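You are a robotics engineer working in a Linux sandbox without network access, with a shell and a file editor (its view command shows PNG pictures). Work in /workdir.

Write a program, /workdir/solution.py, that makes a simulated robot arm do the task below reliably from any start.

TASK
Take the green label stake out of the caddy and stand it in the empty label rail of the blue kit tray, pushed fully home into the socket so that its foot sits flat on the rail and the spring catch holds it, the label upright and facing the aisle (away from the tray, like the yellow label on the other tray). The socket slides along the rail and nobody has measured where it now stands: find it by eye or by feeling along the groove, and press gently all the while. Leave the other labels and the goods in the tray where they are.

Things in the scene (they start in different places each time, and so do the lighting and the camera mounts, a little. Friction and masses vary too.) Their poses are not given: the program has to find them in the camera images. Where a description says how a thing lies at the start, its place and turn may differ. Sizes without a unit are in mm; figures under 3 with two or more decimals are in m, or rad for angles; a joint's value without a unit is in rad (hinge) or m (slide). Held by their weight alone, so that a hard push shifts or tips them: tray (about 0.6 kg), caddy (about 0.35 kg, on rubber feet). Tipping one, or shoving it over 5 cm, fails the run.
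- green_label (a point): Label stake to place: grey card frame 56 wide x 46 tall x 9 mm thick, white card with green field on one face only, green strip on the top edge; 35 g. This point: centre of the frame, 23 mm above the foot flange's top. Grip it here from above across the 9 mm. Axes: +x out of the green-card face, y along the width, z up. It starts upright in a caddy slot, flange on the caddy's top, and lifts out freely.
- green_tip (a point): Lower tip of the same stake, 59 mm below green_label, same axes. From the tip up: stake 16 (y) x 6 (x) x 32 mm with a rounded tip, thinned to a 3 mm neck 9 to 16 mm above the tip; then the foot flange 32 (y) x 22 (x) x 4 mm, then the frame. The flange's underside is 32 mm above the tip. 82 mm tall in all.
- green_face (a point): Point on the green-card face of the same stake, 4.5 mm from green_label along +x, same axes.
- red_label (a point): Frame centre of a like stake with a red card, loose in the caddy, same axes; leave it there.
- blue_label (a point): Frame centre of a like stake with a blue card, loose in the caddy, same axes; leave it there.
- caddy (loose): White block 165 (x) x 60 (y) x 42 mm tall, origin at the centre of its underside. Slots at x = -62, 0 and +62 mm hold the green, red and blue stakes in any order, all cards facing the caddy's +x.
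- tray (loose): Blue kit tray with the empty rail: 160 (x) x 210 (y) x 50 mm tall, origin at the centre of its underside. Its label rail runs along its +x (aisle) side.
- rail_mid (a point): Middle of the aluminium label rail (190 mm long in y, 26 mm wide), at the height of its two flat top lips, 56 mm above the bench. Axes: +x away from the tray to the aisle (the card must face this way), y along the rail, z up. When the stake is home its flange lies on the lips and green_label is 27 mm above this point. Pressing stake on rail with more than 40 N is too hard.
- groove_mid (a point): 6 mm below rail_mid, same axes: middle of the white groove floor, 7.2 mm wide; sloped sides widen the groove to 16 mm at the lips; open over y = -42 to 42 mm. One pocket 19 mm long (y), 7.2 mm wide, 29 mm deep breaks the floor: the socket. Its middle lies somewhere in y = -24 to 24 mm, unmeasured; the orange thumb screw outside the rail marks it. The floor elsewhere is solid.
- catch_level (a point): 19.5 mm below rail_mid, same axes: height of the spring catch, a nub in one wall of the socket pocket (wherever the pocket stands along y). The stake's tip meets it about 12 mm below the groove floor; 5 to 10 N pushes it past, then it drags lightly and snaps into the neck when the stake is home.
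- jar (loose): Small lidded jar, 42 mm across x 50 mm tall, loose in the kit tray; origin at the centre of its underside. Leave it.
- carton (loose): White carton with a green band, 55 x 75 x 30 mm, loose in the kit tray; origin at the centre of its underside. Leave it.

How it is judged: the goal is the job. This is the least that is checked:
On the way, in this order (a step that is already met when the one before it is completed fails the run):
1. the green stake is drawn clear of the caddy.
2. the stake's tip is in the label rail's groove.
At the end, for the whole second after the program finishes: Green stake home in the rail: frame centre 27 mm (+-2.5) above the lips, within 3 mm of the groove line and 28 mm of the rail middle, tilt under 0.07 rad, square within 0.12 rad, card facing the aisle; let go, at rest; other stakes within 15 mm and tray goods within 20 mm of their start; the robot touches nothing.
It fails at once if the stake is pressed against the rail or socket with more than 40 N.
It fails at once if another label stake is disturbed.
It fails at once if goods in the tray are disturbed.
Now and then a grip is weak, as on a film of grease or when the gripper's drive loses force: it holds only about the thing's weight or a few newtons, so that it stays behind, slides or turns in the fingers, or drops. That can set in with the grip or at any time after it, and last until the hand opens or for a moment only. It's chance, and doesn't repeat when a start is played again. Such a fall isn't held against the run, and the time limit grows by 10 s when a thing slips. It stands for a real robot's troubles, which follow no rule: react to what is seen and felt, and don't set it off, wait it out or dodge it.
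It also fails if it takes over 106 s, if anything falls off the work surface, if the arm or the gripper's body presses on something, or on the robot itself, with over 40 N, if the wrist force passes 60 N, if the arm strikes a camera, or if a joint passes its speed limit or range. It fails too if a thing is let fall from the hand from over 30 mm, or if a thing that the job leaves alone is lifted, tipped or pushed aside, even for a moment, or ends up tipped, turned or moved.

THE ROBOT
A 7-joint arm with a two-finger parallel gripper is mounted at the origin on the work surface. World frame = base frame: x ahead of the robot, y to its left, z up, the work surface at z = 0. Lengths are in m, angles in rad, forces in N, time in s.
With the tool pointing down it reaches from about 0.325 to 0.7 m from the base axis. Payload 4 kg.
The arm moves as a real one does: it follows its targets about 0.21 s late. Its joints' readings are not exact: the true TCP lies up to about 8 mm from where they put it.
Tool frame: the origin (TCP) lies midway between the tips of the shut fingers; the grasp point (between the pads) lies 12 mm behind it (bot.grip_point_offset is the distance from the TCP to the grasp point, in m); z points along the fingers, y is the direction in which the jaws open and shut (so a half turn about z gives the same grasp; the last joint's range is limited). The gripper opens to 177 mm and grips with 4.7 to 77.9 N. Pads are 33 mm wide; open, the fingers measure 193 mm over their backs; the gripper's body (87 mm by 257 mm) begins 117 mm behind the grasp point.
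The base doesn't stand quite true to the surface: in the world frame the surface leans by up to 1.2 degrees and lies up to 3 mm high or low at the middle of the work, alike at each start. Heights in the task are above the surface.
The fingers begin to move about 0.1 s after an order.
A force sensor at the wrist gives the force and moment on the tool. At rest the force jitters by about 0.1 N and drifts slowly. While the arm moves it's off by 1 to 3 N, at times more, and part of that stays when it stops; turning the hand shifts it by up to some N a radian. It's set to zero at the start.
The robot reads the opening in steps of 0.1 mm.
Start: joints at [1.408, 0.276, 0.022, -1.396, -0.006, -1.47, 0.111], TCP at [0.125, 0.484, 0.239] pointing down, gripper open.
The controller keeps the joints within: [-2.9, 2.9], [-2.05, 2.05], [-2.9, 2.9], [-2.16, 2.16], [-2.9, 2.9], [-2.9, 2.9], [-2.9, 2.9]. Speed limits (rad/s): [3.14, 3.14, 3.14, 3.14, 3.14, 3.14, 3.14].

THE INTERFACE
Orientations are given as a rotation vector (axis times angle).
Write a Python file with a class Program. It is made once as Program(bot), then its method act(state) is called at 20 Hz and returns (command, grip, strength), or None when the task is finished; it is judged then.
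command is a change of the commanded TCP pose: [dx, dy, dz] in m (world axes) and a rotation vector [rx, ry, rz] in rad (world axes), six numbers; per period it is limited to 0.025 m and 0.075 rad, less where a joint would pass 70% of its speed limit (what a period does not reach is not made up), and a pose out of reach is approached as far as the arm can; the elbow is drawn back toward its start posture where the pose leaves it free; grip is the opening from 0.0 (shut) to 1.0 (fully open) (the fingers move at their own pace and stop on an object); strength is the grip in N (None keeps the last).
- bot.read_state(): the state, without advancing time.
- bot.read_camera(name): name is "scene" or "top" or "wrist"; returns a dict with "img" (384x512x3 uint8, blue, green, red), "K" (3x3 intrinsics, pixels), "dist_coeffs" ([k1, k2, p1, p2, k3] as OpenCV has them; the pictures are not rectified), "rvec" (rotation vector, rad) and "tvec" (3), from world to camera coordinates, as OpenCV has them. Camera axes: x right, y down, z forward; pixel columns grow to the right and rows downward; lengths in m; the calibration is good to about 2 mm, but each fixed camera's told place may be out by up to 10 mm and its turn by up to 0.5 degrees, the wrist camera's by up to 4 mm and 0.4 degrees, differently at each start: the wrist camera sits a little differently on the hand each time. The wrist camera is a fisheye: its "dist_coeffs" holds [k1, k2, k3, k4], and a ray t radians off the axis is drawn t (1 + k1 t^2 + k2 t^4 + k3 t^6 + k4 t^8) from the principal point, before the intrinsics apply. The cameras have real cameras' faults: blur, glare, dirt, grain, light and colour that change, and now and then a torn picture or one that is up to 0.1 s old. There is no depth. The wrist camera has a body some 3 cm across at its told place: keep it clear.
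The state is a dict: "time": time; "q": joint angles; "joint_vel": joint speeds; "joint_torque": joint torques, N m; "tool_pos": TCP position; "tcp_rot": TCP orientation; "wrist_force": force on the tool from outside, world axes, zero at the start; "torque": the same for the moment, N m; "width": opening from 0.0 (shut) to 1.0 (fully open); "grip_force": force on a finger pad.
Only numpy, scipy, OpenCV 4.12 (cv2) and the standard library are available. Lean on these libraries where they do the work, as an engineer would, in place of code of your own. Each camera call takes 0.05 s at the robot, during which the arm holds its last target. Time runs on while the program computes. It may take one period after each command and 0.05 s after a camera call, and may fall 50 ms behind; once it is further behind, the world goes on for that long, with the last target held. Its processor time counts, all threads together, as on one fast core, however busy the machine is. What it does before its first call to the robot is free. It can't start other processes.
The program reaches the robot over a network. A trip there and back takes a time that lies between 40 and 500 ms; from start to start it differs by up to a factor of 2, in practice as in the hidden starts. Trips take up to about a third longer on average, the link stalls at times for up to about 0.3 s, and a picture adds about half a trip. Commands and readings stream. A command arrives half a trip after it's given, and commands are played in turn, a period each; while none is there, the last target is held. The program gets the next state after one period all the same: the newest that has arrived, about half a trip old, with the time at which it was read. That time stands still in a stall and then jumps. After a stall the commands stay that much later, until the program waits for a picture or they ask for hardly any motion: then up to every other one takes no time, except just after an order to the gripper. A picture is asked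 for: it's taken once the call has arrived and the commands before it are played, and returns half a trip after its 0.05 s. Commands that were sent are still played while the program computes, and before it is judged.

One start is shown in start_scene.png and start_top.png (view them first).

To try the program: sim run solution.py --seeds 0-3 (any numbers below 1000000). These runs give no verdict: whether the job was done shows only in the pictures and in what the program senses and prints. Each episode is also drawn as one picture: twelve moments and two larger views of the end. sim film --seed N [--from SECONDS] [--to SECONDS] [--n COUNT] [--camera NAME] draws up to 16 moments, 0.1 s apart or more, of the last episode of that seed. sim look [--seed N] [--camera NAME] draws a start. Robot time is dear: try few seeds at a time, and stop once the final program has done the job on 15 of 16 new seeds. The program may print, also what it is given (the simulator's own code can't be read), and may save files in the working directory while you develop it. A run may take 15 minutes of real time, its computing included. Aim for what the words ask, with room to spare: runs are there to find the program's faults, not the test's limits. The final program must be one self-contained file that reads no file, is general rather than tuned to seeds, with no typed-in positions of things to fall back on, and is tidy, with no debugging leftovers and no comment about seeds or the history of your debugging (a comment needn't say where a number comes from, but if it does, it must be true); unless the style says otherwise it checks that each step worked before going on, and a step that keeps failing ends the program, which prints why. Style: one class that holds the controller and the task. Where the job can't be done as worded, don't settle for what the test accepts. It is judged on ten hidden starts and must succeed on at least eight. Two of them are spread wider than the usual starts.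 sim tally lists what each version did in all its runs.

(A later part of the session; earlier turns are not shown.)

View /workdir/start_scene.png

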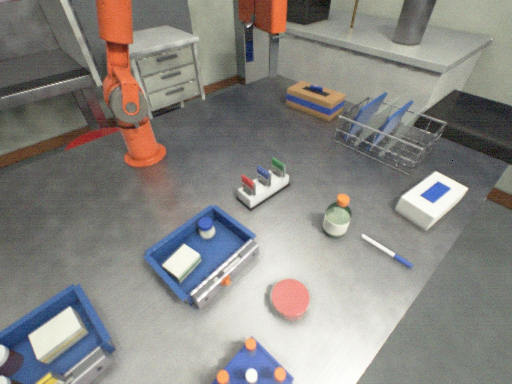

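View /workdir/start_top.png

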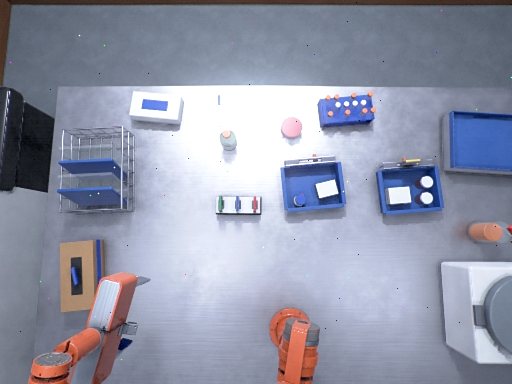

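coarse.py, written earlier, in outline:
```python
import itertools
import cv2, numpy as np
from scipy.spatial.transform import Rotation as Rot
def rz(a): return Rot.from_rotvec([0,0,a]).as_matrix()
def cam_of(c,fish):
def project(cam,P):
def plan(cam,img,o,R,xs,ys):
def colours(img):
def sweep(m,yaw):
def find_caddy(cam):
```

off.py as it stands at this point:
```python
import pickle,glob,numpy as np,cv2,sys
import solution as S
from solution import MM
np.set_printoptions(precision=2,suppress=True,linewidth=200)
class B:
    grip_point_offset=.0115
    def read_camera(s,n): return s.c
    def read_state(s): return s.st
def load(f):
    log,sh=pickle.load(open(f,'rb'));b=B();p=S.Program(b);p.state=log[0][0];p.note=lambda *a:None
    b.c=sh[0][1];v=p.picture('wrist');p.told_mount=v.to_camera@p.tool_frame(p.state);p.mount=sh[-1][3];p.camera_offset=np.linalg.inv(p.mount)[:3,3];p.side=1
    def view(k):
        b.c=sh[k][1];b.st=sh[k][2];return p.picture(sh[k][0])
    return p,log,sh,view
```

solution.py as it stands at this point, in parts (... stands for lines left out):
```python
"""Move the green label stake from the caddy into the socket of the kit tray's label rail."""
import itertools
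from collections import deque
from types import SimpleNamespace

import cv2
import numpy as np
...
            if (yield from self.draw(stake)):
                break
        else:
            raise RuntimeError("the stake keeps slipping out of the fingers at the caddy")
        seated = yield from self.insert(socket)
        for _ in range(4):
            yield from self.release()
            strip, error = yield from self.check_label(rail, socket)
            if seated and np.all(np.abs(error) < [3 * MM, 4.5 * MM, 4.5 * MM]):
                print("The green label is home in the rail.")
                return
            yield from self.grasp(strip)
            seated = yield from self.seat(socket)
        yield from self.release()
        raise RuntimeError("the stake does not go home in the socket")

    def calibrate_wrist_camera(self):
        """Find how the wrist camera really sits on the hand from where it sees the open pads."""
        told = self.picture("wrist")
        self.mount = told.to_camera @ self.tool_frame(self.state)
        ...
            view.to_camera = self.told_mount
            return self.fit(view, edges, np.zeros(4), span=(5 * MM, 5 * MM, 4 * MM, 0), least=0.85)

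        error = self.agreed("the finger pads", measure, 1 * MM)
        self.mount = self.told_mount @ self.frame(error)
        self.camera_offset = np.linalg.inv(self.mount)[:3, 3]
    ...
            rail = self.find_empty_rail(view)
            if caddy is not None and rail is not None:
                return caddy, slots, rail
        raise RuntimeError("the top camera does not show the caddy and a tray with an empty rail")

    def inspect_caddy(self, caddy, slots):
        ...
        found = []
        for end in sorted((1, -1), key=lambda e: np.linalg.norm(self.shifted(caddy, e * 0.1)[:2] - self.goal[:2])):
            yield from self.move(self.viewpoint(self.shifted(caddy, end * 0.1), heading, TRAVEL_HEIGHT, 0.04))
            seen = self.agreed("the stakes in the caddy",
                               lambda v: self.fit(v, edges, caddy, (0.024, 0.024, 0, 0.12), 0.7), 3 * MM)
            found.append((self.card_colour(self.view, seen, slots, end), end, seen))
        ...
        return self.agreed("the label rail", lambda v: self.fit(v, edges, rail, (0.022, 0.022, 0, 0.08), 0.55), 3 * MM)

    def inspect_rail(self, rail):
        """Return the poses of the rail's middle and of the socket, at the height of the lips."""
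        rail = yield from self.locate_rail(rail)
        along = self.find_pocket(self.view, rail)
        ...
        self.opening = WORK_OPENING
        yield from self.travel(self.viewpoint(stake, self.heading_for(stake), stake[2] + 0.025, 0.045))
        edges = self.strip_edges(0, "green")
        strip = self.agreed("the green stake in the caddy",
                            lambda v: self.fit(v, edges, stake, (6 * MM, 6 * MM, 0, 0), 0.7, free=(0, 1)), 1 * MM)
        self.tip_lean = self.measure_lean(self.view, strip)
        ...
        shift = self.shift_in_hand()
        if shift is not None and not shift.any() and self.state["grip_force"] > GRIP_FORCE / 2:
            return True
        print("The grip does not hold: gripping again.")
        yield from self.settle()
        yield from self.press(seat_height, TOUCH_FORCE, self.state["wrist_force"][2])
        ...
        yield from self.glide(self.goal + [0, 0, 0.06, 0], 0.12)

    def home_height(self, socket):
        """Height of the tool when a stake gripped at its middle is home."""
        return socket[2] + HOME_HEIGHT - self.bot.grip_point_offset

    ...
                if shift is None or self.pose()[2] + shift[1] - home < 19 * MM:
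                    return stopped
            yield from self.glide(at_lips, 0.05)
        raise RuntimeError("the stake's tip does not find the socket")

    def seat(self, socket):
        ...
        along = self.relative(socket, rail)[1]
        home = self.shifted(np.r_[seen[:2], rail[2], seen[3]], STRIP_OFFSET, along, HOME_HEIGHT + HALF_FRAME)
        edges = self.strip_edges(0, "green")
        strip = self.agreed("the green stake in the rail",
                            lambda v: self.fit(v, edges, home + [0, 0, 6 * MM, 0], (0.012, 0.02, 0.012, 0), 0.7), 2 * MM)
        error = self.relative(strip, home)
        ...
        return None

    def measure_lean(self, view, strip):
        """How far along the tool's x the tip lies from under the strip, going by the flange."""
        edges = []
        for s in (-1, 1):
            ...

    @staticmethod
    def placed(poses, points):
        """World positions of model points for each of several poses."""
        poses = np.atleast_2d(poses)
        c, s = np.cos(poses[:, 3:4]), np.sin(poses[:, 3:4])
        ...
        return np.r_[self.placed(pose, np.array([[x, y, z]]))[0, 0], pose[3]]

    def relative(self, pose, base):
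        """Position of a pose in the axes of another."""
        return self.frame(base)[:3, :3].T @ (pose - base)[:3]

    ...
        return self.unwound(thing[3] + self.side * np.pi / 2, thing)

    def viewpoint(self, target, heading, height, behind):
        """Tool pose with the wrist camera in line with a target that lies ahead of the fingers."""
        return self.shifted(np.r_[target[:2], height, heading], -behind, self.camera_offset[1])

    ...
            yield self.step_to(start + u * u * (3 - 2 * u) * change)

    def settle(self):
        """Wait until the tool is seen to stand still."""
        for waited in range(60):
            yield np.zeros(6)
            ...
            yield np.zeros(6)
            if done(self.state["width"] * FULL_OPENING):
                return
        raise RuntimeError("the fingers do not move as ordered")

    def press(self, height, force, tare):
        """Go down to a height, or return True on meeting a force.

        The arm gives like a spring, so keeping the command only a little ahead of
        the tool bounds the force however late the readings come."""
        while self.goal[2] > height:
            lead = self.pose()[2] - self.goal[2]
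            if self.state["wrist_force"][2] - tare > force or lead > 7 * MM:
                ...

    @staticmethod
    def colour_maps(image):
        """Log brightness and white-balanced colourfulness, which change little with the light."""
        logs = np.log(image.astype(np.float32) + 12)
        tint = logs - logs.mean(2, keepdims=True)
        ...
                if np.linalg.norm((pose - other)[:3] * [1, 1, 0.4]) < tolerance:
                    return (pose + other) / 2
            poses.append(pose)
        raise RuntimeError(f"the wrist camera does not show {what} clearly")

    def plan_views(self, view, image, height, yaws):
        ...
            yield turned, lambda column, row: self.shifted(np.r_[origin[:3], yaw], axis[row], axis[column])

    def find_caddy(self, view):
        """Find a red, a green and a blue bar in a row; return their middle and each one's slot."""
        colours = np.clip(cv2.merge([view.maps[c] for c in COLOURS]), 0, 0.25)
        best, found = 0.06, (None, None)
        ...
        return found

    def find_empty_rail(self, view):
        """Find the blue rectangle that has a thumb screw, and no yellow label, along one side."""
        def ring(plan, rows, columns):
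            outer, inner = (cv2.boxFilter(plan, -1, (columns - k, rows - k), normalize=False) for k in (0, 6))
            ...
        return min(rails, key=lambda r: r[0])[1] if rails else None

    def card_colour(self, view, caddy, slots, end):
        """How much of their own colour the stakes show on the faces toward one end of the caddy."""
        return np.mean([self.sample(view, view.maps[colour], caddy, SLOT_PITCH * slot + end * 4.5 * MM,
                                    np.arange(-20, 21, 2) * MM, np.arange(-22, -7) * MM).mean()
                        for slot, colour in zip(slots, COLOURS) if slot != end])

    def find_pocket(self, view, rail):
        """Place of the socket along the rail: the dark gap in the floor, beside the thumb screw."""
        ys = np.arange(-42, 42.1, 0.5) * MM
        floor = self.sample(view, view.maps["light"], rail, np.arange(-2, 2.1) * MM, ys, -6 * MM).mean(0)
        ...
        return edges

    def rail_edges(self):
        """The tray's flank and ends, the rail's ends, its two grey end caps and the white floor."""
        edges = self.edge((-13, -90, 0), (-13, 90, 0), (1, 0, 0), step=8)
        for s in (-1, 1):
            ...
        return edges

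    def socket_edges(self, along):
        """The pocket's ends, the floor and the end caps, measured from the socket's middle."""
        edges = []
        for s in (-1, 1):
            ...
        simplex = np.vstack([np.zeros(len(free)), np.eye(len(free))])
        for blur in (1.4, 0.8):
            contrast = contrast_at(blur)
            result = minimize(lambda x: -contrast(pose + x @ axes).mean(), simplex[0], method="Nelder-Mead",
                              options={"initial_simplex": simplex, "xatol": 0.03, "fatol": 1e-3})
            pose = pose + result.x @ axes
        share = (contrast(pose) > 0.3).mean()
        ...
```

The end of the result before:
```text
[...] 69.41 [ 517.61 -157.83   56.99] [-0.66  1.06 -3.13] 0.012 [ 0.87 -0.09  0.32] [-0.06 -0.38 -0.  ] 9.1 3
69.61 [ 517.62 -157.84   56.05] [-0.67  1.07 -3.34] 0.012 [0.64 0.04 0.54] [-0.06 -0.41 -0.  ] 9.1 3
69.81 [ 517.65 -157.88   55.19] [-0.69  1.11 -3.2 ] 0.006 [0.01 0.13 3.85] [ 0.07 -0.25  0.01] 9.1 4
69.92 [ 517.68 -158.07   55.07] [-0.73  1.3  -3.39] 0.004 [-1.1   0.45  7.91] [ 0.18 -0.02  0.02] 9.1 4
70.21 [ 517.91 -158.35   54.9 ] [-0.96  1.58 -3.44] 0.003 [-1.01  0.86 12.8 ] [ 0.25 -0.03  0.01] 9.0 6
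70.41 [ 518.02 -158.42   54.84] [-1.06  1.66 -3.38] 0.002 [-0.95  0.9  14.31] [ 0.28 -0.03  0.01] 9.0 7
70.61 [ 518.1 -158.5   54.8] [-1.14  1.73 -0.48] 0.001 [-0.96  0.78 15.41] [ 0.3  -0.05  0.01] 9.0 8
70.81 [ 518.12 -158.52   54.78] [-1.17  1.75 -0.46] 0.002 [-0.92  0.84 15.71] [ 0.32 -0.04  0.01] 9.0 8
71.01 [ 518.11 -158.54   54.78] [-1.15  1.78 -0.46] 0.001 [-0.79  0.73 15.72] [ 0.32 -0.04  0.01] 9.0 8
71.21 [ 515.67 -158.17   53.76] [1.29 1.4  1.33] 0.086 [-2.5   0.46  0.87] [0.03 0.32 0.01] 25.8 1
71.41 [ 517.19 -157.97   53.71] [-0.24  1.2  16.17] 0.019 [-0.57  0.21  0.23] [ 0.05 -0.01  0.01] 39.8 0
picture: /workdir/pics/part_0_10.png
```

```bash
cd /workdir; cat > t11.py <<'E'
from coarse import *
import pickle,glob
o=pickle.load(open(sorted(glob.glob('d/p0*'))[3],'rb'));T=cam_of(o['top'],False);S=cam_of(o['scene'],False)
rows=[]
for z in(.09,.11,.13,.15,.17):
    xs=np.arange(.85,.35,-.0025);ys=np.arange(.85,-.4,-.0025)
    a,b=[plan(c,c['img'],np.array([0,0,z]),np.eye(3),xs,ys) for c in(T,S)];im=np.hstack([a,b,(a//2+b//2)]);cv2.putText(im,str(z),(5,20),0,.7,(0,0,255),2);rows.append(im)
cv2.imwrite('a.png',np.vstack(rows))
E
python3 t11.py
```

View /workdir/a.png

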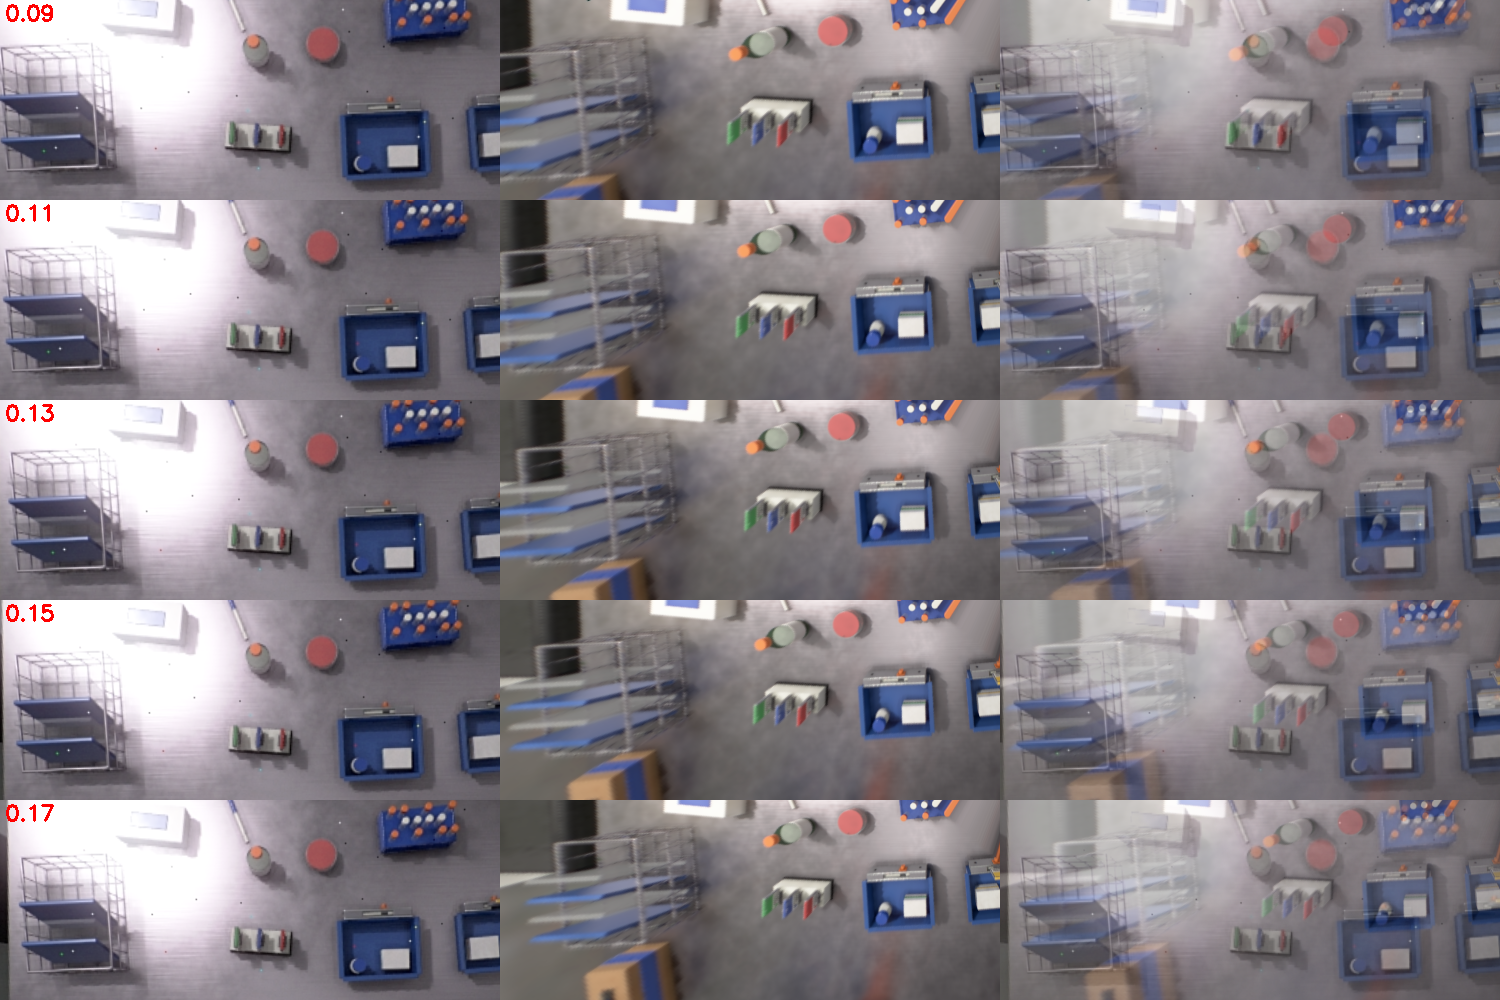

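```bash
cd /workdir; cat > solution.py <<'E'
"""Move the green label stake from the caddy into the socket of the kit tray's label rail.

The top camera finds the caddy and the empty rail roughly. The wrist camera, calibrated on
the finger pads, measures both from close by. The stake then goes in by feel.
"""
import itertools
from collections import deque
from types import SimpleNamespace

import cv2
import numpy as np
from scipy.optimize import minimize
from scipy.spatial.transform import Rotation

MM = 1e-3
PERIOD = 0.05
COLOURS = ("red", "green", "blue")
POINTING_DOWN = np.diag([1.0, -1.0, -1.0, 1.0])

SLOT_PITCH = 62 * MM
STRIP_HEIGHT = 92 * MM    # top edge of a stake in the caddy, above the bench
STRIP_OFFSET = 2.1 * MM   # the coloured top strip lies nearer the card than the back
HALF_FRAME = 23 * MM
STAKE_HEIGHT = 82 * MM
STAKE_LENGTH = 32 * MM    # flange to tip
RAIL_HEIGHT = 56 * MM
RAIL_OFFSET = 95 * MM     # tray centre to groove line
HOME_HEIGHT = 27 * MM     # frame centre above the lips when the stake is home
FLOOR_DEPTH = 6 * MM      # the tip, below the lips, on the groove floor
CATCH_DEPTH = 18 * MM     # the tip, below the lips, on the spring catch

TRAVEL_HEIGHT = 0.19
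FULL_OPENING = 177 * MM
WIDE_OPENING = 70 * MM
WORK_OPENING = 40 * MM
FIRM_GRIP = 45.0
LOOSE_GRIP = 5.0
TOUCH_FORCE = 4.0
SEAT_FORCE = 13.0         # more than the spring catch can resist


class Program:
    """Controller and task. A pose is [x, y, z, yaw]; the tool always points down.

    Methods that take robot time are generators of one command per period. A stake's pose is
    that of its top strip, with +x out of the card. Edge models are given in mm.
    """

    def __init__(self, bot):
        self.bot = bot
        self.state = None
        self.history = deque(maxlen=4)
        self.goal = None                # commanded tool pose
        self.opening = FULL_OPENING
        self.strength = FIRM_GRIP
        self.mount = np.eye(4)          # tool to wrist camera coordinates, as measured
        self.told_mount = np.eye(4)     # the same, as the robot tells it
        self.camera_offset = None       # the wrist camera's place in the tool frame
        self.side = None                # +1 if the card is held facing the tool's +y, else -1
        self.tip_lean = 0.0             # the held tip's offset along the tool's x
        self.steps = self.task()

    def act(self, state):
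        self.state = state
        if not self.history or state["time"] > self.history[-1]["time"]:
            self.history.append(state)
        try:
            command = next(self.steps)
        except StopIteration:
            return None
        except RuntimeError as reason:
            print(f"Giving up: {reason}.")
            return None
        return command, self.opening / FULL_OPENING, self.strength

    # ------------------------------------------------------------------ task

    def task(self):
        self.goal = self.pose()
        yield from self.calibrate_wrist_camera()
        caddy, slots, rail = self.survey_bench()
        stake = yield from self.inspect_caddy(caddy, slots)
        rail, socket = yield from self.inspect_rail(rail)
        for attempt in range(5):
            if (yield from self.draw(stake, attempt)) and (yield from self.carry(stake, socket)):
                break
        else:
            raise RuntimeError("the stake keeps slipping out of the fingers at the caddy")
        pressed = yield from self.insert(socket)
        for retries_left in (2, 1, 0):
            yield from self.release()
            is_home, rail, socket = yield from self.check_label(rail, socket)
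            if pressed and is_home:
                print("The green label is home in the rail.")
                return
            if retries_left:
                print("The stake is not home: pressing it again.")
                pressed = yield from self.reseat(socket)
        raise RuntimeError("the stake does not go home in the socket")

    def calibrate_wrist_camera(self):
        """Find how the wrist camera really sits on the hand from where it sees the open pads."""
        told = self.picture("wrist").to_camera @ self.tool_frame()
        edges = self.pad_edges(self.width())

        def measure(view):
            view.to_camera = told
            return self.fit(view, edges, np.zeros(4), (6 * MM, 6 * MM, 4 * MM, 0), 0.75)

        error, _ = yield from self.look("the finger pads", self.goal, measure, 1 * MM)
        self.told_mount, self.mount = told, told @ self.frame(error)
        self.camera_offset = np.linalg.inv(self.mount)[:3, 3]

    def survey_bench(self):
        for _ in range(4):
            view = self.picture("top")
            caddy, slots = self.find_caddy(view)
            rail = self.find_empty_rail(view)
            if caddy is not None and rail is not None:
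                return caddy, slots, rail
        raise RuntimeError("the top camera does not show the caddy and a tray with an empty rail")

    def inspect_caddy(self, caddy, slots):
        """Look at the stakes from both ends to tell cards from backs; return the green one's pose."""
        self.opening = WORK_OPENING
        yaw = min((self.unwound(caddy[3] + turn, caddy) for turn in (np.pi / 2, -np.pi / 2)),
                  key=lambda a: abs(a - np.arctan2(caddy[1], caddy[0])))
        edges = [e for slot, colour in zip(slots, COLOURS) for e in self.strip_edges(colour, slot * SLOT_PITCH / MM)]
        spots = {end: self.viewpoint(self.shifted(caddy, end * 0.1), yaw, 0.17, 0.04) for end in (1, -1)}
        sightings = []
        for end in sorted(spots, key=lambda e: np.linalg.norm(spots[e][:2] - self.goal[:2])):
            seen, view = yield from self.look("the stakes in the caddy", spots[end],
                                              lambda v: self.search(v, edges, caddy, 0.65), 3 * MM)
            sightings.append((self.card_colour(view, seen, slots, end), end, seen))
        (back_colour, _, row), (card_colour, end, _) = sorted(sightings, key=lambda s: s[0])
        if card_colour - back_colour < 0.03:
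            raise RuntimeError("the pictures do not tell which way the cards face")
        stake = self.shifted(row, SLOT_PITCH * slots[1]) + [0, 0, 0, np.pi * (end < 0)]
        self.side = np.sign(np.sin(yaw - stake[3]))
        return stake

    def locate_rail(self, rail):
        """Measure the rail's pose from where all of it is in view; return it and the picture."""
        self.opening = WIDE_OPENING
        spot = np.r_[self.shifted(rail, 0, -self.side * 0.05)[:2], 0.15, self.yaw_for(rail)]
        edges = self.rail_edges()
        return (yield from self.look("the label rail", spot, lambda v: self.search(v, edges, rail, 0.55), 2 * MM))

    def inspect_rail(self, rail):
        """Return the poses of the rail's middle and of the socket, at the height of the lips."""
        rail, view = yield from self.locate_rail(rail)
        along = self.find_pocket(view, rail)
        guess = self.shifted(rail, 0, along)
        self.opening = WORK_OPENING
        spot = np.r_[self.shifted(guess, 0, -self.side * self.camera_offset[0], 0.055)[:3], self.yaw_for(rail)]
        edges = self.socket_edges(along / MM)
        socket, _ = yield from self.look(
            "the socket", spot, lambda v: self.fit(v, edges, guess, (4 * MM, 4 * MM, 0, 0), 0.5, free=(0, 1)), 1 * MM)
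        return rail, socket

    def draw(self, stake, attempt):
        """Grip the stake and lift it partway out of its slot; put it back if the grip does not hold."""
        self.opening = WORK_OPENING
        spot = self.viewpoint(stake, self.yaw_for(stake), stake[2] + 0.025, 0.045)
        yield from self.travel(spot)
        edges = self.strip_edges("green")
        strip, view = yield from self.look(
            "the green stake in the caddy", spot,
            lambda v: self.fit(v, edges, stake, (8 * MM, 8 * MM, 0, 0), 0.65, free=(0, 1)), 1 * MM)
        self.tip_lean = self.measure_lean(view, strip)
        yield from self.grasp(self.shifted(strip, -STRIP_OFFSET, 0, -HALF_FRAME), FIRM_GRIP)
        slot_height, tare = self.goal[2], self.upward_force()
        yield from self.glide(self.goal + [0, 0, 20 * MM, 0], 0.06)
        yield from self.pause(0.3)
        # A shift that is seen with every fresh grip comes from the light, not from slipping.
        slid = self.shift_in_hand().any() and attempt < 2
        if self.holding() and not slid and self.state["grip_force"] > FIRM_GRIP / 2:
            return True
        print("The grip does not hold: gripping again.")
        yield from self.press(slot_height, TOUCH_FORCE, tare)
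        yield from self.release()
        return False

    def carry(self, stake, socket):
        """Take the stake to just above the socket; return False if it stayed behind in the caddy."""
        above = np.r_[socket[:2], self.home_height(socket) + STAKE_LENGTH + 10 * MM, self.yaw_for(socket)]
        lost_at = None
        for command in itertools.chain(self.travel(above), self.move(above)):
            yield command
            if lost_at is None and not self.holding():
                lost_at = self.pose()
        if lost_at is None or np.linalg.norm(lost_at[:2] - socket[:2]) < 0.02:
            return True
        if np.linalg.norm(lost_at[:2] - stake[:2]) > 0.02:
            raise RuntimeError("the stake slipped out of the fingers and fell on the way to the rail")
        print("The stake stayed behind in the caddy: going back for it.")
        return False

    def insert(self, socket):
        """Feel the tip into the pocket and push the stake home; return whether it was pressed to a stop."""
        home = self.home_height(socket)
        aim = np.r_[socket[:2], home + STAKE_LENGTH, self.yaw_for(socket)] + self.goal - self.pose()
        floor = FLOOR_DEPTH
        for offset in np.array([0, -4, 4, 0, -8, 8, -12, 12]) * MM:
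            along, up = self.shift_in_hand()
            if not self.holding():
                return False
            at_lips = self.shifted(aim, offset - self.tip_lean - along, 0, -up)
            tare = self.upward_force()
            yield from self.glide(np.r_[at_lips[:2], max(at_lips[2], self.goal[2]), at_lips[3]])
            yield from self.press(at_lips[2] - CATCH_DEPTH - 1 * MM, TOUCH_FORCE, tare)
            depth = at_lips[2] - self.pose()[2]
            if depth > (floor + CATCH_DEPTH) / 2:
                pressed = yield from self.seat(socket, tare)
                tip_depth = home + STAKE_LENGTH - self.pose()[2] - self.shift_in_hand()[1]
                if tip_depth > (FLOOR_DEPTH + CATCH_DEPTH) / 2 or not self.holding():
                    return pressed
            print("The tip is on the groove floor: feeling further along.")
            floor = min(floor, depth)
            yield from self.glide(np.r_[self.goal[:2], self.pose()[2] + 5 * MM, self.goal[3]], 0.05)
            yield from self.settle()
        raise RuntimeError("the stake's tip does not find the socket")

    def seat(self, socket, tare):
        """Push until the stake stops; if it slides in the grip, the fingertips come down on its flange."""
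        pressed = yield from self.press(self.home_height(socket) - 20 * MM, SEAT_FORCE, tare)
        yield from self.pause(0.3)
        yield from self.glide(np.r_[self.goal[:2], self.pose()[2] + 1 * MM, self.goal[3]])
        for _ in range(20):
            if self.upward_force() - tare > TOUCH_FORCE:
                yield from self.pause(PERIOD)
        return pressed

    def reseat(self, socket):
        """Right a stake that stands in the socket with a loose grip, and press its flange flat."""
        on_catch = self.shifted(socket, 0, 0, HOME_HEIGHT + STAKE_LENGTH - CATCH_DEPTH)
        yield from self.grasp(on_catch, LOOSE_GRIP)
        if not self.holding():
            yield from self.release()
            raise RuntimeError("the stake is no longer standing in the socket")
        return (yield from self.seat(socket, self.upward_force()))

    def check_label(self, rail, socket):
        """Return whether the stake is seen to be home, and where the rail and the socket now are."""
        along = self.relative(socket, rail)[1]
        seen, _ = yield from self.locate_rail(rail)
        rail = np.r_[seen[:2], rail[2], seen[3]]
        socket = self.shifted(rail, 0, along)
        home = self.shifted(socket, STRIP_OFFSET, 0, HOME_HEIGHT + HALF_FRAME)
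        edges = self.strip_edges("green")
        strip, _ = yield from self.look(
            "the green stake in the rail", self.goal,
            lambda v: self.fit(v, edges, home + [0, 0, 4 * MM, 0], (0.024, 0.024, 0.012, 0), 0.65), 2 * MM)
        across, along, above = self.relative(strip, home)
        return abs(across) < 3 * MM and abs(along) < 5 * MM and above < 6 * MM, rail, socket

    def home_height(self, socket):
        """Height of the tool when a stake gripped at its middle is home."""
        return socket[2] + HOME_HEIGHT - self.bot.grip_point_offset

    # --------------------------------------------------------------- gripper

    def width(self):
        return self.state["width"] * FULL_OPENING

    def holding(self):
        return 5 * MM < self.width() < 13 * MM

    def wait_for_fingers(self, done):
        for _ in range(80):
            yield np.zeros(6)
            if done():
                return
        raise RuntimeError("the fingers do not move as ordered")

    def grasp(self, centre, strength):
        """Come down over the middle of a frame and close on it."""
        target = np.r_[centre[:2], centre[2] - self.bot.grip_point_offset, self.yaw_for(centre)]
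        yield from self.glide(np.r_[target[:2], self.goal[2], target[3]])
        yield from self.move(target, 0.08)
        yield from self.glide(self.goal + target - self.pose())
        self.opening, self.strength = 0.0, strength
        yield from self.wait_for_fingers(lambda: self.width() < 11 * MM)
        yield from self.pause(0.15)

    def release(self):
        self.opening, self.strength = WORK_OPENING, FIRM_GRIP
        yield from self.wait_for_fingers(lambda: self.width() > 25 * MM)
        yield from self.glide(self.goal + [0, 0, 0.06, 0], 0.12)

    # ---------------------------------------------------------------- motion

    def tool_frame(self):
        matrix = np.eye(4)
        matrix[:3, :3] = Rotation.from_rotvec(self.state["tcp_rot"]).as_matrix()
        matrix[:3, 3] = self.state["tool_pos"]
        return matrix

    def pose(self):
        tool = self.tool_frame()
        return np.r_[tool[:3, 3], self.unwound(np.arctan2(tool[1, 0], tool[0, 0]), tool[:3, 3])]

    def upward_force(self):
        return self.state["wrist_force"][2]

    def step_to(self, pose):
        change = pose - self.goal
        self.goal = np.array(pose)
        return np.r_[change[:3], 0, 0, change[3]]

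    def pause(self, seconds):
        for _ in range(round(seconds / PERIOD)):
            yield np.zeros(6)

    def glide(self, target, speed=0.3):
        start, change = self.goal, target - self.goal
        distance, turn = np.linalg.norm(change[:3]), abs(change[3])
        duration = max(1.5 * distance / speed, np.sqrt(5 * distance), 1.5 * turn / 1.3, PERIOD)
        for u in np.linspace(0, 1, int(np.ceil(duration / PERIOD)) + 1)[1:]:
            yield self.step_to(start + u * u * (3 - 2 * u) * change)

    def travel(self, target):
        """Go to above a target at a height that clears everything on the bench."""
        yield from self.glide(np.r_[self.goal[:2], TRAVEL_HEIGHT, self.goal[3]], 0.2)
        yield from self.glide(np.r_[target[:2], TRAVEL_HEIGHT, target[3]])

    def settle(self):
        """Wait until the tool is seen to stand still."""
        for waited in range(60):
            yield np.zeros(6)
            first, last = self.history[0], self.history[-1]
            distance = np.linalg.norm(np.subtract(last["tool_pos"], first["tool_pos"]))
            still = distance < 4 * MM * max(last["time"] - first["time"], PERIOD)
            near = np.linalg.norm(self.goal - self.pose()) < 8 * MM
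            if still and waited >= (8 if near else 30):
                return

    def move(self, target, speed=0.25, must_arrive=True):
        """Go to a pose and stand still, making up for what the arm fell short on the way."""
        for _ in range(3):
            yield from self.glide(target, speed)
            yield from self.settle()
            error = target - self.pose()
            tilt = np.cross(self.tool_frame()[:3, 2], [0, 0, -1])
            if np.linalg.norm(error[:3]) < 3.5 * MM and max(abs(error[3]), np.linalg.norm(tilt)) < 0.01:
                return
            self.goal = self.pose()
            for _ in range(5):
                yield np.r_[0, 0, 0, tilt / 5]
            if not must_arrive:
                return
        raise RuntimeError(f"the arm does not reach {np.round(target[:3], 3)}")

    def press(self, height, force, tare):
        """Go down to a height, or return True on meeting a force.

        The arm gives like a spring, so keeping the command only a little ahead of
        the tool bounds the force however late the readings come.
        """
        while self.goal[2] > height:
            lead = self.pose()[2] - self.goal[2]
            if self.upward_force() - tare > force:
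                return True
            speed = 10 * MM if lead < 3 * MM else 1.5 * MM if lead < 6 * MM else 0.3 * MM
            yield self.step_to(self.goal - [0, 0, speed * PERIOD, 0])
        return False

    # -------------------------------------------------------------- geometry

    @staticmethod
    def frame(pose):
        matrix = np.eye(4)
        matrix[:3, :3] = Rotation.from_euler("z", pose[3]).as_matrix()
        matrix[:3, 3] = pose[:3]
        return matrix

    @staticmethod
    def placed(poses, points):
        """World positions of model points for each of several poses."""
        poses = np.atleast_2d(poses)
        c, s = np.cos(poses[:, 3:4]), np.sin(poses[:, 3:4])
        x, y, z = points.T
        return np.stack(np.broadcast_arrays(c * x - s * y, s * x + c * y, z), -1) + poses[:, None, :3]

    def shifted(self, pose, x=0.0, y=0.0, z=0.0):
        """A pose moved along its own axes."""
        return np.r_[self.placed(pose, np.array([[x, y, z]]))[0, 0], pose[3]]

    def relative(self, pose, base):
        """Position of a pose in the axes of another."""
        return self.frame(base)[:3, :3].T @ (pose - base)[:3]

    @staticmethod
    def unwound(yaw, place):
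        """The same yaw within half a turn of the arm's bearing, as the last joint needs it."""
        bearing = np.arctan2(place[1], place[0])
        return bearing + (yaw - bearing + np.pi) % (2 * np.pi) - np.pi

    def yaw_for(self, thing):
        """Tool yaw that turns the held card toward a thing's +x."""
        return self.unwound(thing[3] + self.side * np.pi / 2, thing)

    def viewpoint(self, target, yaw, height, behind):
        """Tool pose with the wrist camera in line with a target that lies ahead of the fingers."""
        return self.shifted(np.r_[target[:2], height, yaw], -behind, self.camera_offset[1])

    # -------------------------------------------------------------- pictures

    def picture(self, name):
        shot = self.bot.read_camera(name)
        self.state = self.bot.read_state()
        to_camera = np.eye(4)
        to_camera[:3, :3] = Rotation.from_rotvec(np.ravel(shot["rvec"])).as_matrix()
        to_camera[:3, 3] = np.ravel(shot["tvec"])
        if name == "wrist":
            to_camera = self.mount @ np.linalg.inv(self.told_mount) @ to_camera
        return SimpleNamespace(to_camera=to_camera, K=np.array(shot["K"], float), fisheye=name == "wrist",
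                               distortion=np.ravel(shot["dist_coeffs"]).astype(float),
                               maps=self.colour_maps(shot["img"]))

    def look(self, what, spot, measure, tolerance):
        """Measure a pose from a spot until two wrist pictures agree; return it and the last picture.

        If they do not, the camera moves a little to get the thing out of glare or dirt.
        """
        for x, y in ((0, 0), (-0.02, 0.012), (0.012, -0.012)):
            if not np.allclose(self.shifted(spot, x, y), self.goal) or self.state["time"] > 0:
                yield from self.move(self.shifted(spot, x, y), must_arrive=False)
            poses = []
            for _ in range(3):
                view = self.picture("wrist")
                pose = measure(view)
                if pose is None:
                    continue
                for other in poses:
                    if np.linalg.norm((pose - other)[:3] * [1, 1, 0.4]) < tolerance:
                        return (pose + other) / 2, view
                poses.append(pose)
        raise RuntimeError(f"the wrist camera does not show {what}")

    @staticmethod
    def colour_maps(image):
        """Log brightness and white-balanced colourfulness, which change little with the light."""
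        logs = np.log(image.astype(np.float32) + 12)
        tint = logs - logs.mean(2, keepdims=True)
        above_gripper = tint[:280:4, ::4].reshape(-1, 3)
        b, g, r = cv2.split(tint - np.median(above_gripper, 0))
        return {"light": 0.6 * logs[..., 2] + 0.4 * logs[..., 1],
                "red": np.maximum(r - np.maximum(g, b), 0),
                "green": np.maximum(g - np.maximum(r, b), 0),
                "blue": np.maximum(b - np.maximum(r, g), 0),
                "yellow": np.minimum(r, g) - b,
                "tray": 2 * np.clip(b - r, 0, 0.3)}

    @staticmethod
    def project(view, points):
        local = (points.reshape(-1, 3) @ view.to_camera[:3, :3].T + view.to_camera[:3, 3])[None]
        if view.fisheye:
            pixels = cv2.fisheye.distortPoints(local[..., :2] / local[..., 2:], view.K, view.distortion[:4])
        else:
            pixels = cv2.projectPoints(local, np.zeros(3), np.zeros(3), view.K, view.distortion)[0]
        return pixels.reshape(*points.shape[:-1], 2).astype(np.float32)

    def sample(self, view, image, pose, xs, ys, zs):
        """An image's values on a grid of model points; one of the three axes is a single value."""
        grid = np.stack(np.meshgrid(xs, ys, zs, indexing="ij"), -1).squeeze()
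        points = self.placed(pose, grid.reshape(-1, 3)).reshape(grid.shape)
        return cv2.remap(image, self.project(view, points), None, cv2.INTER_LINEAR)

    # ------------------------------------------------------------ top camera

    def plan_views(self, view, image, height, step):
        """The bench within reach from straight above, at 4 mm a pixel, turned in steps of degrees."""
        axis = np.arange(-0.85, 0.851, 4 * MM)
        origin = np.array([0, 0, height, 0])
        plan = self.sample(view, cv2.GaussianBlur(image, (0, 0), 0.7), origin, axis, axis, 0)
        x, y = np.meshgrid(axis, axis, indexing="ij")
        plan[(x < 0.15) | (np.hypot(x, y) > axis[-1])] = 0
        middle = (len(axis) - 1) / 2
        for degrees in range(0, 180, step):
            turned = cv2.warpAffine(plan, cv2.getRotationMatrix2D((middle, middle), -degrees, 1), plan.shape[:2])
            axes = origin + [0, 0, 0, np.radians(degrees)]
            yield turned, lambda column, row, axes=axes: self.shifted(axes, axis[row], axis[column])

    def find_caddy(self, view):
        """Find a red, a green and a blue bar in a row; return their middle and each one's slot."""
        colours = np.minimum(cv2.merge([view.maps[c] for c in COLOURS]), 0.25)
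        best, found = 0.05, (None, None)
        for plan, pose_at in self.plan_views(view, colours, STRIP_HEIGHT, 5):
            bars = cv2.blur(plan, (11, 3))
            bars = np.maximum(bars - np.maximum(np.roll(bars, 5, 0), np.roll(bars, -5, 0)), 0)
            bars = cv2.dilate(bars, np.ones((3, 1)))
            at_slot = {slot: cv2.split(np.roll(bars, -15 * slot, 0)) for slot in (-1, 0, 1)}
            for red, green, blue in itertools.permutations(at_slot):
                _, peak, _, pixel = cv2.minMaxLoc(at_slot[red][0] * at_slot[green][1] * at_slot[blue][2])
                if np.cbrt(peak) > best:
                    best, found = np.cbrt(peak), (pose_at(*pixel), (red, green, blue))
        return found

    def find_empty_rail(self, view):
        """Find the blue rectangle that has a thumb screw, and no yellow label, along one side."""
        def ring(plan, rows, columns):
            outer, inner = (cv2.boxFilter(plan, -1, (columns - k, rows - k), normalize=False) for k in (0, 6))
            return (outer - inner) / (6 * (rows + columns - 6))

        peaks = []
        for plan, pose_at in self.plan_views(view, np.minimum(view.maps["blue"] / 0.25, 1), 0.05, 4):
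            score = ring(plan, 41, 55) - ring(plan, 49, 65)
            for _ in range(3):
                _, peak, _, pixel = cv2.minMaxLoc(score)
                peaks.append((peak, pose_at(*pixel)))
                cv2.circle(score, pixel, 25, -1, -1)
        trays, rails = [], []
        xs, ys = np.arange(-15, 40, 2) * MM, np.arange(-50, 50, 2) * MM
        for peak, tray in sorted(peaks, key=lambda p: -p[0]):
            if peak < 0.4 or any(np.linalg.norm(tray[:2] - other[:2]) < 0.15 for other in trays):
                continue
            trays.append(tray)
            sides = []
            for turn in (0, np.pi):
                rail = self.shifted(np.r_[tray[:2], RAIL_HEIGHT, tray[3] + turn], RAIL_OFFSET)
                red, yellow = (cv2.blur(self.sample(view, view.maps[c], rail, xs, ys, 0), (5, 5))
                               for c in ("red", "yellow"))
                sides.append((red.max(), np.maximum(yellow - red - 0.1, 0).sum(), rail))
            screw, label, rail = max(sides, key=lambda s: s[0])
            if screw > 0.06 and label < 4:
                rails.append(rail)
        return rails[0] if rails else None

    # ---------------------------------------------------------- wrist camera

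    def card_colour(self, view, caddy, slots, end):
        """How much of their own colour the stakes show on the faces toward one end of the caddy."""
        return np.mean([self.sample(view, view.maps[colour], caddy, SLOT_PITCH * slot + end * 4.5 * MM,
                                    np.arange(-20, 21, 2) * MM, np.arange(-22, -7) * MM).mean()
                        for slot, colour in zip(slots, COLOURS) if slot != end])

    def find_pocket(self, view, rail):
        """Place of the socket along the rail: the dark gap in the floor, beside the thumb screw."""
        ys = np.arange(-42, 42.1, 0.5) * MM
        floor = self.sample(view, view.maps["light"], rail, np.arange(-2, 3) * MM, ys, -FLOOR_DEPTH).mean(0)
        screw = self.sample(view, view.maps["red"], rail, np.arange(14, 27) * MM, ys, -10 * MM).mean(0)
        evidence = (floor.max() - floor) / (np.ptp(floor) + 0.1) + screw / (screw.max() + 0.05)
        return ys[np.convolve(evidence, np.ones(35), "same").argmax()]

    def measure_lean(self, view, strip):
        """How far along the tool's x the tip lies from under the strip, going by the flange."""
        upright = self.shifted(strip, -STRIP_OFFSET, 0, -2 * HALF_FRAME)
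        flange = self.fit(view, self.flange_edges(), upright, (2 * MM, 2 * MM, 0, 0), 0.7, free=(0, 1))
        if flange is None:
            return 0.0
        return self.side * self.relative(flange, upright)[1] * STAKE_HEIGHT / (2 * HALF_FRAME)

    def shift_in_hand(self):
        """How far the stake has slid in the grip, along the tool's x and upward; zero unless plain to see."""
        view = self.picture("wrist")
        view.to_camera = self.mount @ POINTING_DOWN
        meant = np.array([0, -self.side * STRIP_OFFSET, HALF_FRAME + self.bot.grip_point_offset, np.pi / 2])
        strip = self.fit(view, self.strip_edges("green"), meant - [0, 0, 8 * MM, 0], (8 * MM, 0, 24 * MM, 0), 0.7,
                         free=(0, 1, 2))
        shift = np.zeros(2) if strip is None else (strip - meant)[[0, 2]]
        return shift if np.any(np.abs(shift) > [3.5 * MM, 6.5 * MM]) else np.zeros(2)

    @staticmethod
    def edge(start, end, rising, channel="light", step=2.0, either_way=False):
        """Points along a model edge, each with the direction in which the channel rises."""
        start, end = np.array(start, float), np.array(end, float)
        length = np.linalg.norm(end - start)
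        count = max(3, int(length / step))
        return [(np.r_[start + (end - start) * (k + 0.5) / count, (end - start) / length, rising], channel, either_way)
                for k in range(count)]

    def pad_edges(self, opening):
        edges = []
        for y in (-opening / 2 / MM, opening / 2 / MM):
            edges += self.edge((-12, y, -5), (12, y, -5), (0, 0, 1), step=1)
            edges += self.edge((-14.7, y, -8), (-14.7, y, -50), (-1, 0, 0))
            edges += self.edge((15.5, y, -15), (15.5, y, -70), (1, 0, 0), step=4)
        return edges

    def strip_edges(self, colour, x=0.0):
        edges = []
        for s in (-1, 1):
            edges += self.edge((x + s * 3.4, -25, 0), (x + s * 3.4, 25, 0), (-s, 0, 0), colour, step=3)
            edges += self.edge((x - 2, s * 26.1, 0), (x + 2, s * 26.1, 0), (0, -s, 0), colour, step=0.5)
        return edges

    def flange_edges(self):
        edges = []
        for s in (-1, 1):
            edges += self.edge((s * 11, -14, 0), (s * 11, 14, 0), (s, 0, 0))
            for wing in (-1, 1):
                edges += self.edge((wing * 7, s * 16, 0), (wing * 10.5, s * 16, 0), (0, s, 0), step=0.4)
        return edges

    def rail_edges(self):
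        """The tray's flank and ends, the rail's ends, its two grey end caps and the white floor."""
        edges = self.edge((-13, -90, 0), (-13, 90, 0), (1, 0, 0), step=8)
        for s in (-1, 1):
            for end in (-1, 1):
                edges += self.edge((s * 7.8, end * 45, 0), (s * 7.8, end * 92, 0), (s, 0, 0), step=3)
            edges += self.edge((s * 3.6, -36, -6), (s * 3.6, 36, -6), (-s, 0, 0), step=4)
            edges += self.edge((-12, s * 95.3, 0), (12, s * 95.3, 0), (0, s, 0), step=1, either_way=True)
            edges += self.edge((-20, s * 115.8, -6), (-100, s * 115.8, -6), (0, -s, 0), "tray", step=3)
        return edges

    def socket_edges(self, along):
        """The pocket's ends, the floor and the end caps, measured from the socket's middle."""
        edges = []
        for s in (-1, 1):
            edges += self.edge((-3, s * 9.2, -6), (3, s * 9.2, -6), (0, s, 0), step=0.3)
            for end in (-1, 1):
                edges += self.edge((s * 3.6, end * 11, -6), (s * 3.6, end * 37 - along, -6), (-s, 0, 0))
                edges += self.edge((s * 7.8, end * 44 - along, 0), (s * 7.8, end * 65 - along, 0), (s, 0, 0))
        return edges

    def search(self, view, edges, guess, least):
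        """Fit a model from a rough guess: first across the bench, then in height as well."""
        rough = self.fit(view, edges, guess, (0.03, 0.03, 0, 0.095), 0)
        return self.fit(view, edges, np.r_[rough[:2], guess[2], rough[3]], (4 * MM, 4 * MM, 12 * MM, 0), least)

    def fit(self, view, edges, guess, span, least, free=(0, 1, 2, 3)):
        """The pose within a span of a guess that lays a model's edges on the picture's.

        Returns None if less than the share `least` of the model's points find an edge.
        """
        model, channels, either_way = (np.array(column) for column in zip(*edges))
        points, tangents, rising = np.split(model * MM, 3, 1)
        names, layer = np.unique(channels, return_inverse=True)
        height, width = view.maps["light"].shape
        here, ahead, beside = (self.project(view, self.placed(guess, points + d))[0] for d in (0, tangents, rising))
        normals = (ahead - here)[:, ::-1] * [-1, 1]
        normals *= (np.sign((normals * (beside - here)).sum(1)) / np.linalg.norm(normals, axis=1))[:, None]

        def contrast_at(blur):
            smooth = [cv2.GaussianBlur(view.maps[name], (0, 0), blur) for name in names]
            slopes = np.vstack([cv2.merge([cv2.Sobel(m, -1, 1, 0), cv2.Sobel(m, -1, 0, 1)]) for m in smooth])

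            def contrast(poses):
                pixels = self.project(view, self.placed(poses, points)).clip(0, np.float32([width - 1, height - 1]))
                pixels[..., 1] += layer * height
                slope = (cv2.remap(slopes, pixels, None, cv2.INTER_LINEAR) * normals).sum(-1)
                return np.arcsinh(4 * blur * np.where(either_way, np.abs(slope), slope))
            return contrast

        unit = np.array([1 * MM, 1 * MM, 2 * MM, 0.012])
        grid = [np.linspace(-s, s, 2 * int(np.ceil(s / (2 * u))) + 1) for s, u in zip(span, unit)]
        poses = guess + np.array(list(itertools.product(*grid)))
        pose = poses[contrast_at(1.6)(poses).mean(1).argmax()]
        axes = np.diag(unit)[list(free)]
        simplex = np.vstack([np.zeros(len(free)), np.eye(len(free))])
        for blur in (1.4, 0.8):
            contrast = contrast_at(blur)
            result = minimize(lambda x: -contrast(pose + x @ axes).mean(), simplex[0], method="Nelder-Mead",
                              options={"initial_simplex": simplex, "xatol": 0.03, "fatol": 1e-3})
            pose = pose + result.x @ axes
        return pose if (contrast(pose) > 0.3).mean() >= least else None
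E
python3 - <<'E'
s=open('/workdir/solution.py').read()
s=s.replace('''            if not np.allclose(self.shifted(spot, x, y), self.goal) or self.state["time"] > 0:
''','''            if not np.allclose(self.shifted(spot, x, y), self.goal):
''')
open('/workdir/solution.py','w').write(s)
E
cat > t12.py <<'E'
from off import *
import time
ims=[]
fs=sorted(glob.glob('d/r_*'))+sorted(glob.glob('d/p0*'))
for f in fs:
    b=B();p=S.Program(b);o=pickle.load(open(f,'rb'))
    cs=[o['top2']] if 'p0' in f else [s[1] for s in o[1] if s[0]=='top']
    b.c=cs[0];b.st=None;t=time.process_time();v=p.picture('top');c,sl=p.find_caddy(v);r=p.find_empty_rail(v);print(f,c,sl,r,round(time.process_time()-t,2))
E
python3 t12.py
```

```text
d/r_27204913.pk [0.52 0.33 0.09 1.05] (0, 1, -1) [ 0.58 -0.03  0.06  0.28] 1.08
d/r_27418_11944.pk [0.51 0.21 0.09 1.57] (-1, 1, 0) [ 0.59 -0.11  0.06  0.07] 1.04
d/r_27418_11945.pk [0.54 0.21 0.09 1.83] (1, -1, 0) [ 0.59 -0.08  0.06  6.07] 1.1
d/r_27418_11946.pk [0.6  0.28 0.09 2.01] (-1, 1, 0) [ 0.6  -0.2   0.06  6.  ] 1.06
d/r_27418_11948.pk [0.48 0.35 0.09 1.57] (1, 0, -1) [ 0.52 -0.04  0.06  6.14] 1.05
d/r_27642_18055.pk [0.48 0.35 0.09 1.57] (1, 0, -1) [ 0.52 -0.04  0.06  6.14] 1.17
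d/r_27642_18056.pk [0.53 0.38 0.09 1.31] (-1, 1, 0) [ 0.68 -0.19  0.06  6.21] 1.06
d/r_27700_21451.pk [0.39 0.21 0.09 1.57] (-1, 0, 1) [ 0.67 -0.16  0.06  6.14] 1.01
d/r_27700_21452.pk [0.43 0.31 0.09 1.83] (1, 0, -1) [ 0.69 -0.14  0.06  0.14] 1.02
d/r_27701_21453.pk [0.42 0.18 0.09 1.05] (0, 1, -1) [ 0.59 -0.14  0.06  6.07] 1.07
d/r_27701_21454.pk [0.44 0.18 0.09 1.05] (1, 0, -1) [ 0.6  -0.1   0.06  0.14] 1.02
d/r_27744_25777.pk [0.42 0.12 0.09 1.75] (1, -1, 0) [ 0.66 -0.15  0.06  6.  ] 1.02
d/r_27750_26177.pk [0.51 0.12 0.09 1.66] (-1, 1, 0) [ 0.52 -0.14  0.06  6.07] 1.08
d/r_27757_27081.pk [0.53 0.23 0.09 1.13] (-1, 0, 1) [ 0.68 -0.08  0.06  6.14] 1.02
d/r_27785_29854.pk [0.46 0.3  0.09 1.22] (-1, 1, 0) [ 0.69 -0.06  0.06  0.21] 1.07
d/r_27793_30577.pk [0.44 0.14 0.09 1.22] (1, 0, -1) [ 0.63 -0.13  0.06  6.  ] 1.06
d/r_27841_2286.pk [0.41 0.39 0.09 2.27] (1, -1, 0) [ 0.68 -0.03  0.06  6.21] 1.06
d/r_27841_2289.pk [0.52 0.23 0.09 1.57] (1, 0, -1) [ 0.6  -0.13  0.06  6.21] 1.09
d/r_27841_2292.pk [0.48 0.31 0.09 2.09] (-1, 0, 1) [ 0.48 -0.19  0.06  6.  ] 1.07
d/p0_1646_6745179.pk [0.43 0.22 0.09 1.75] (1, 0, -1) [ 0.69 -0.07  0.06  6.  ] 1.1
d/p0_1647_6745779.pk [0.54 0.21 0.09 1.83] (1, -1, 0) [ 0.59 -0.08  0.06  6.07] 1.04
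d/p0_1650_6745053.pk [0.52 0.33 0.09 1.05] (0, 1, -1) [ 0.58 -0.03  0.06  0.28] 1.03
d/p0_1653_6745031.pk [0.51 0.21 0.09 1.57] (-1, 1, 0) [ 0.59 -0.11  0.06  0.07] 1.01
d/p0_2673_6750332.pk [0.6  0.28 0.09 2.01] (-1, 1, 0) [ 0.6  -0.2   0.06  6.  ] 1.01
d/p0_2676_6750760.pk [0.48 0.35 0.09 1.57] (1, 0, -1) [ 0.52 -0.04  0.06  6.14] 1.04
d/p0_2679_6751723.pk [0.53 0.38 0.09 1.31] (-1, 1, 0) [ 0.68 -0.19  0.06  6.21] 1.02
d/p0_2682_6751657.pk [0.39 0.21 0.09 1.57] (-1, 0, 1) [ 0.67 -0.16  0.06  6.14] 1.03
d/p0_3593_6756347.pk [0.43 0.31 0.09 1.83] (1, 0, -1) [ 0.69 -0.14  0.06  0.14] 1.0
d/p0_3653_6757679.pk [0.44 0.18 0.09 1.05] (1, 0, -1) [ 0.6  -0.1   0.06  0.14] 1.03
d/p0_3656_6757557.pk [0.42 0.18 0.09 1.05] (0, 1, -1) [ 0.59 -0.14  0.06  6.07] 1.02
d/p0_3659_6758400.pk [0.42 0.12 0.09 1.75] (1, -1, 0) [ 0.66 -0.15  0.06  6.  ] 1.01
```

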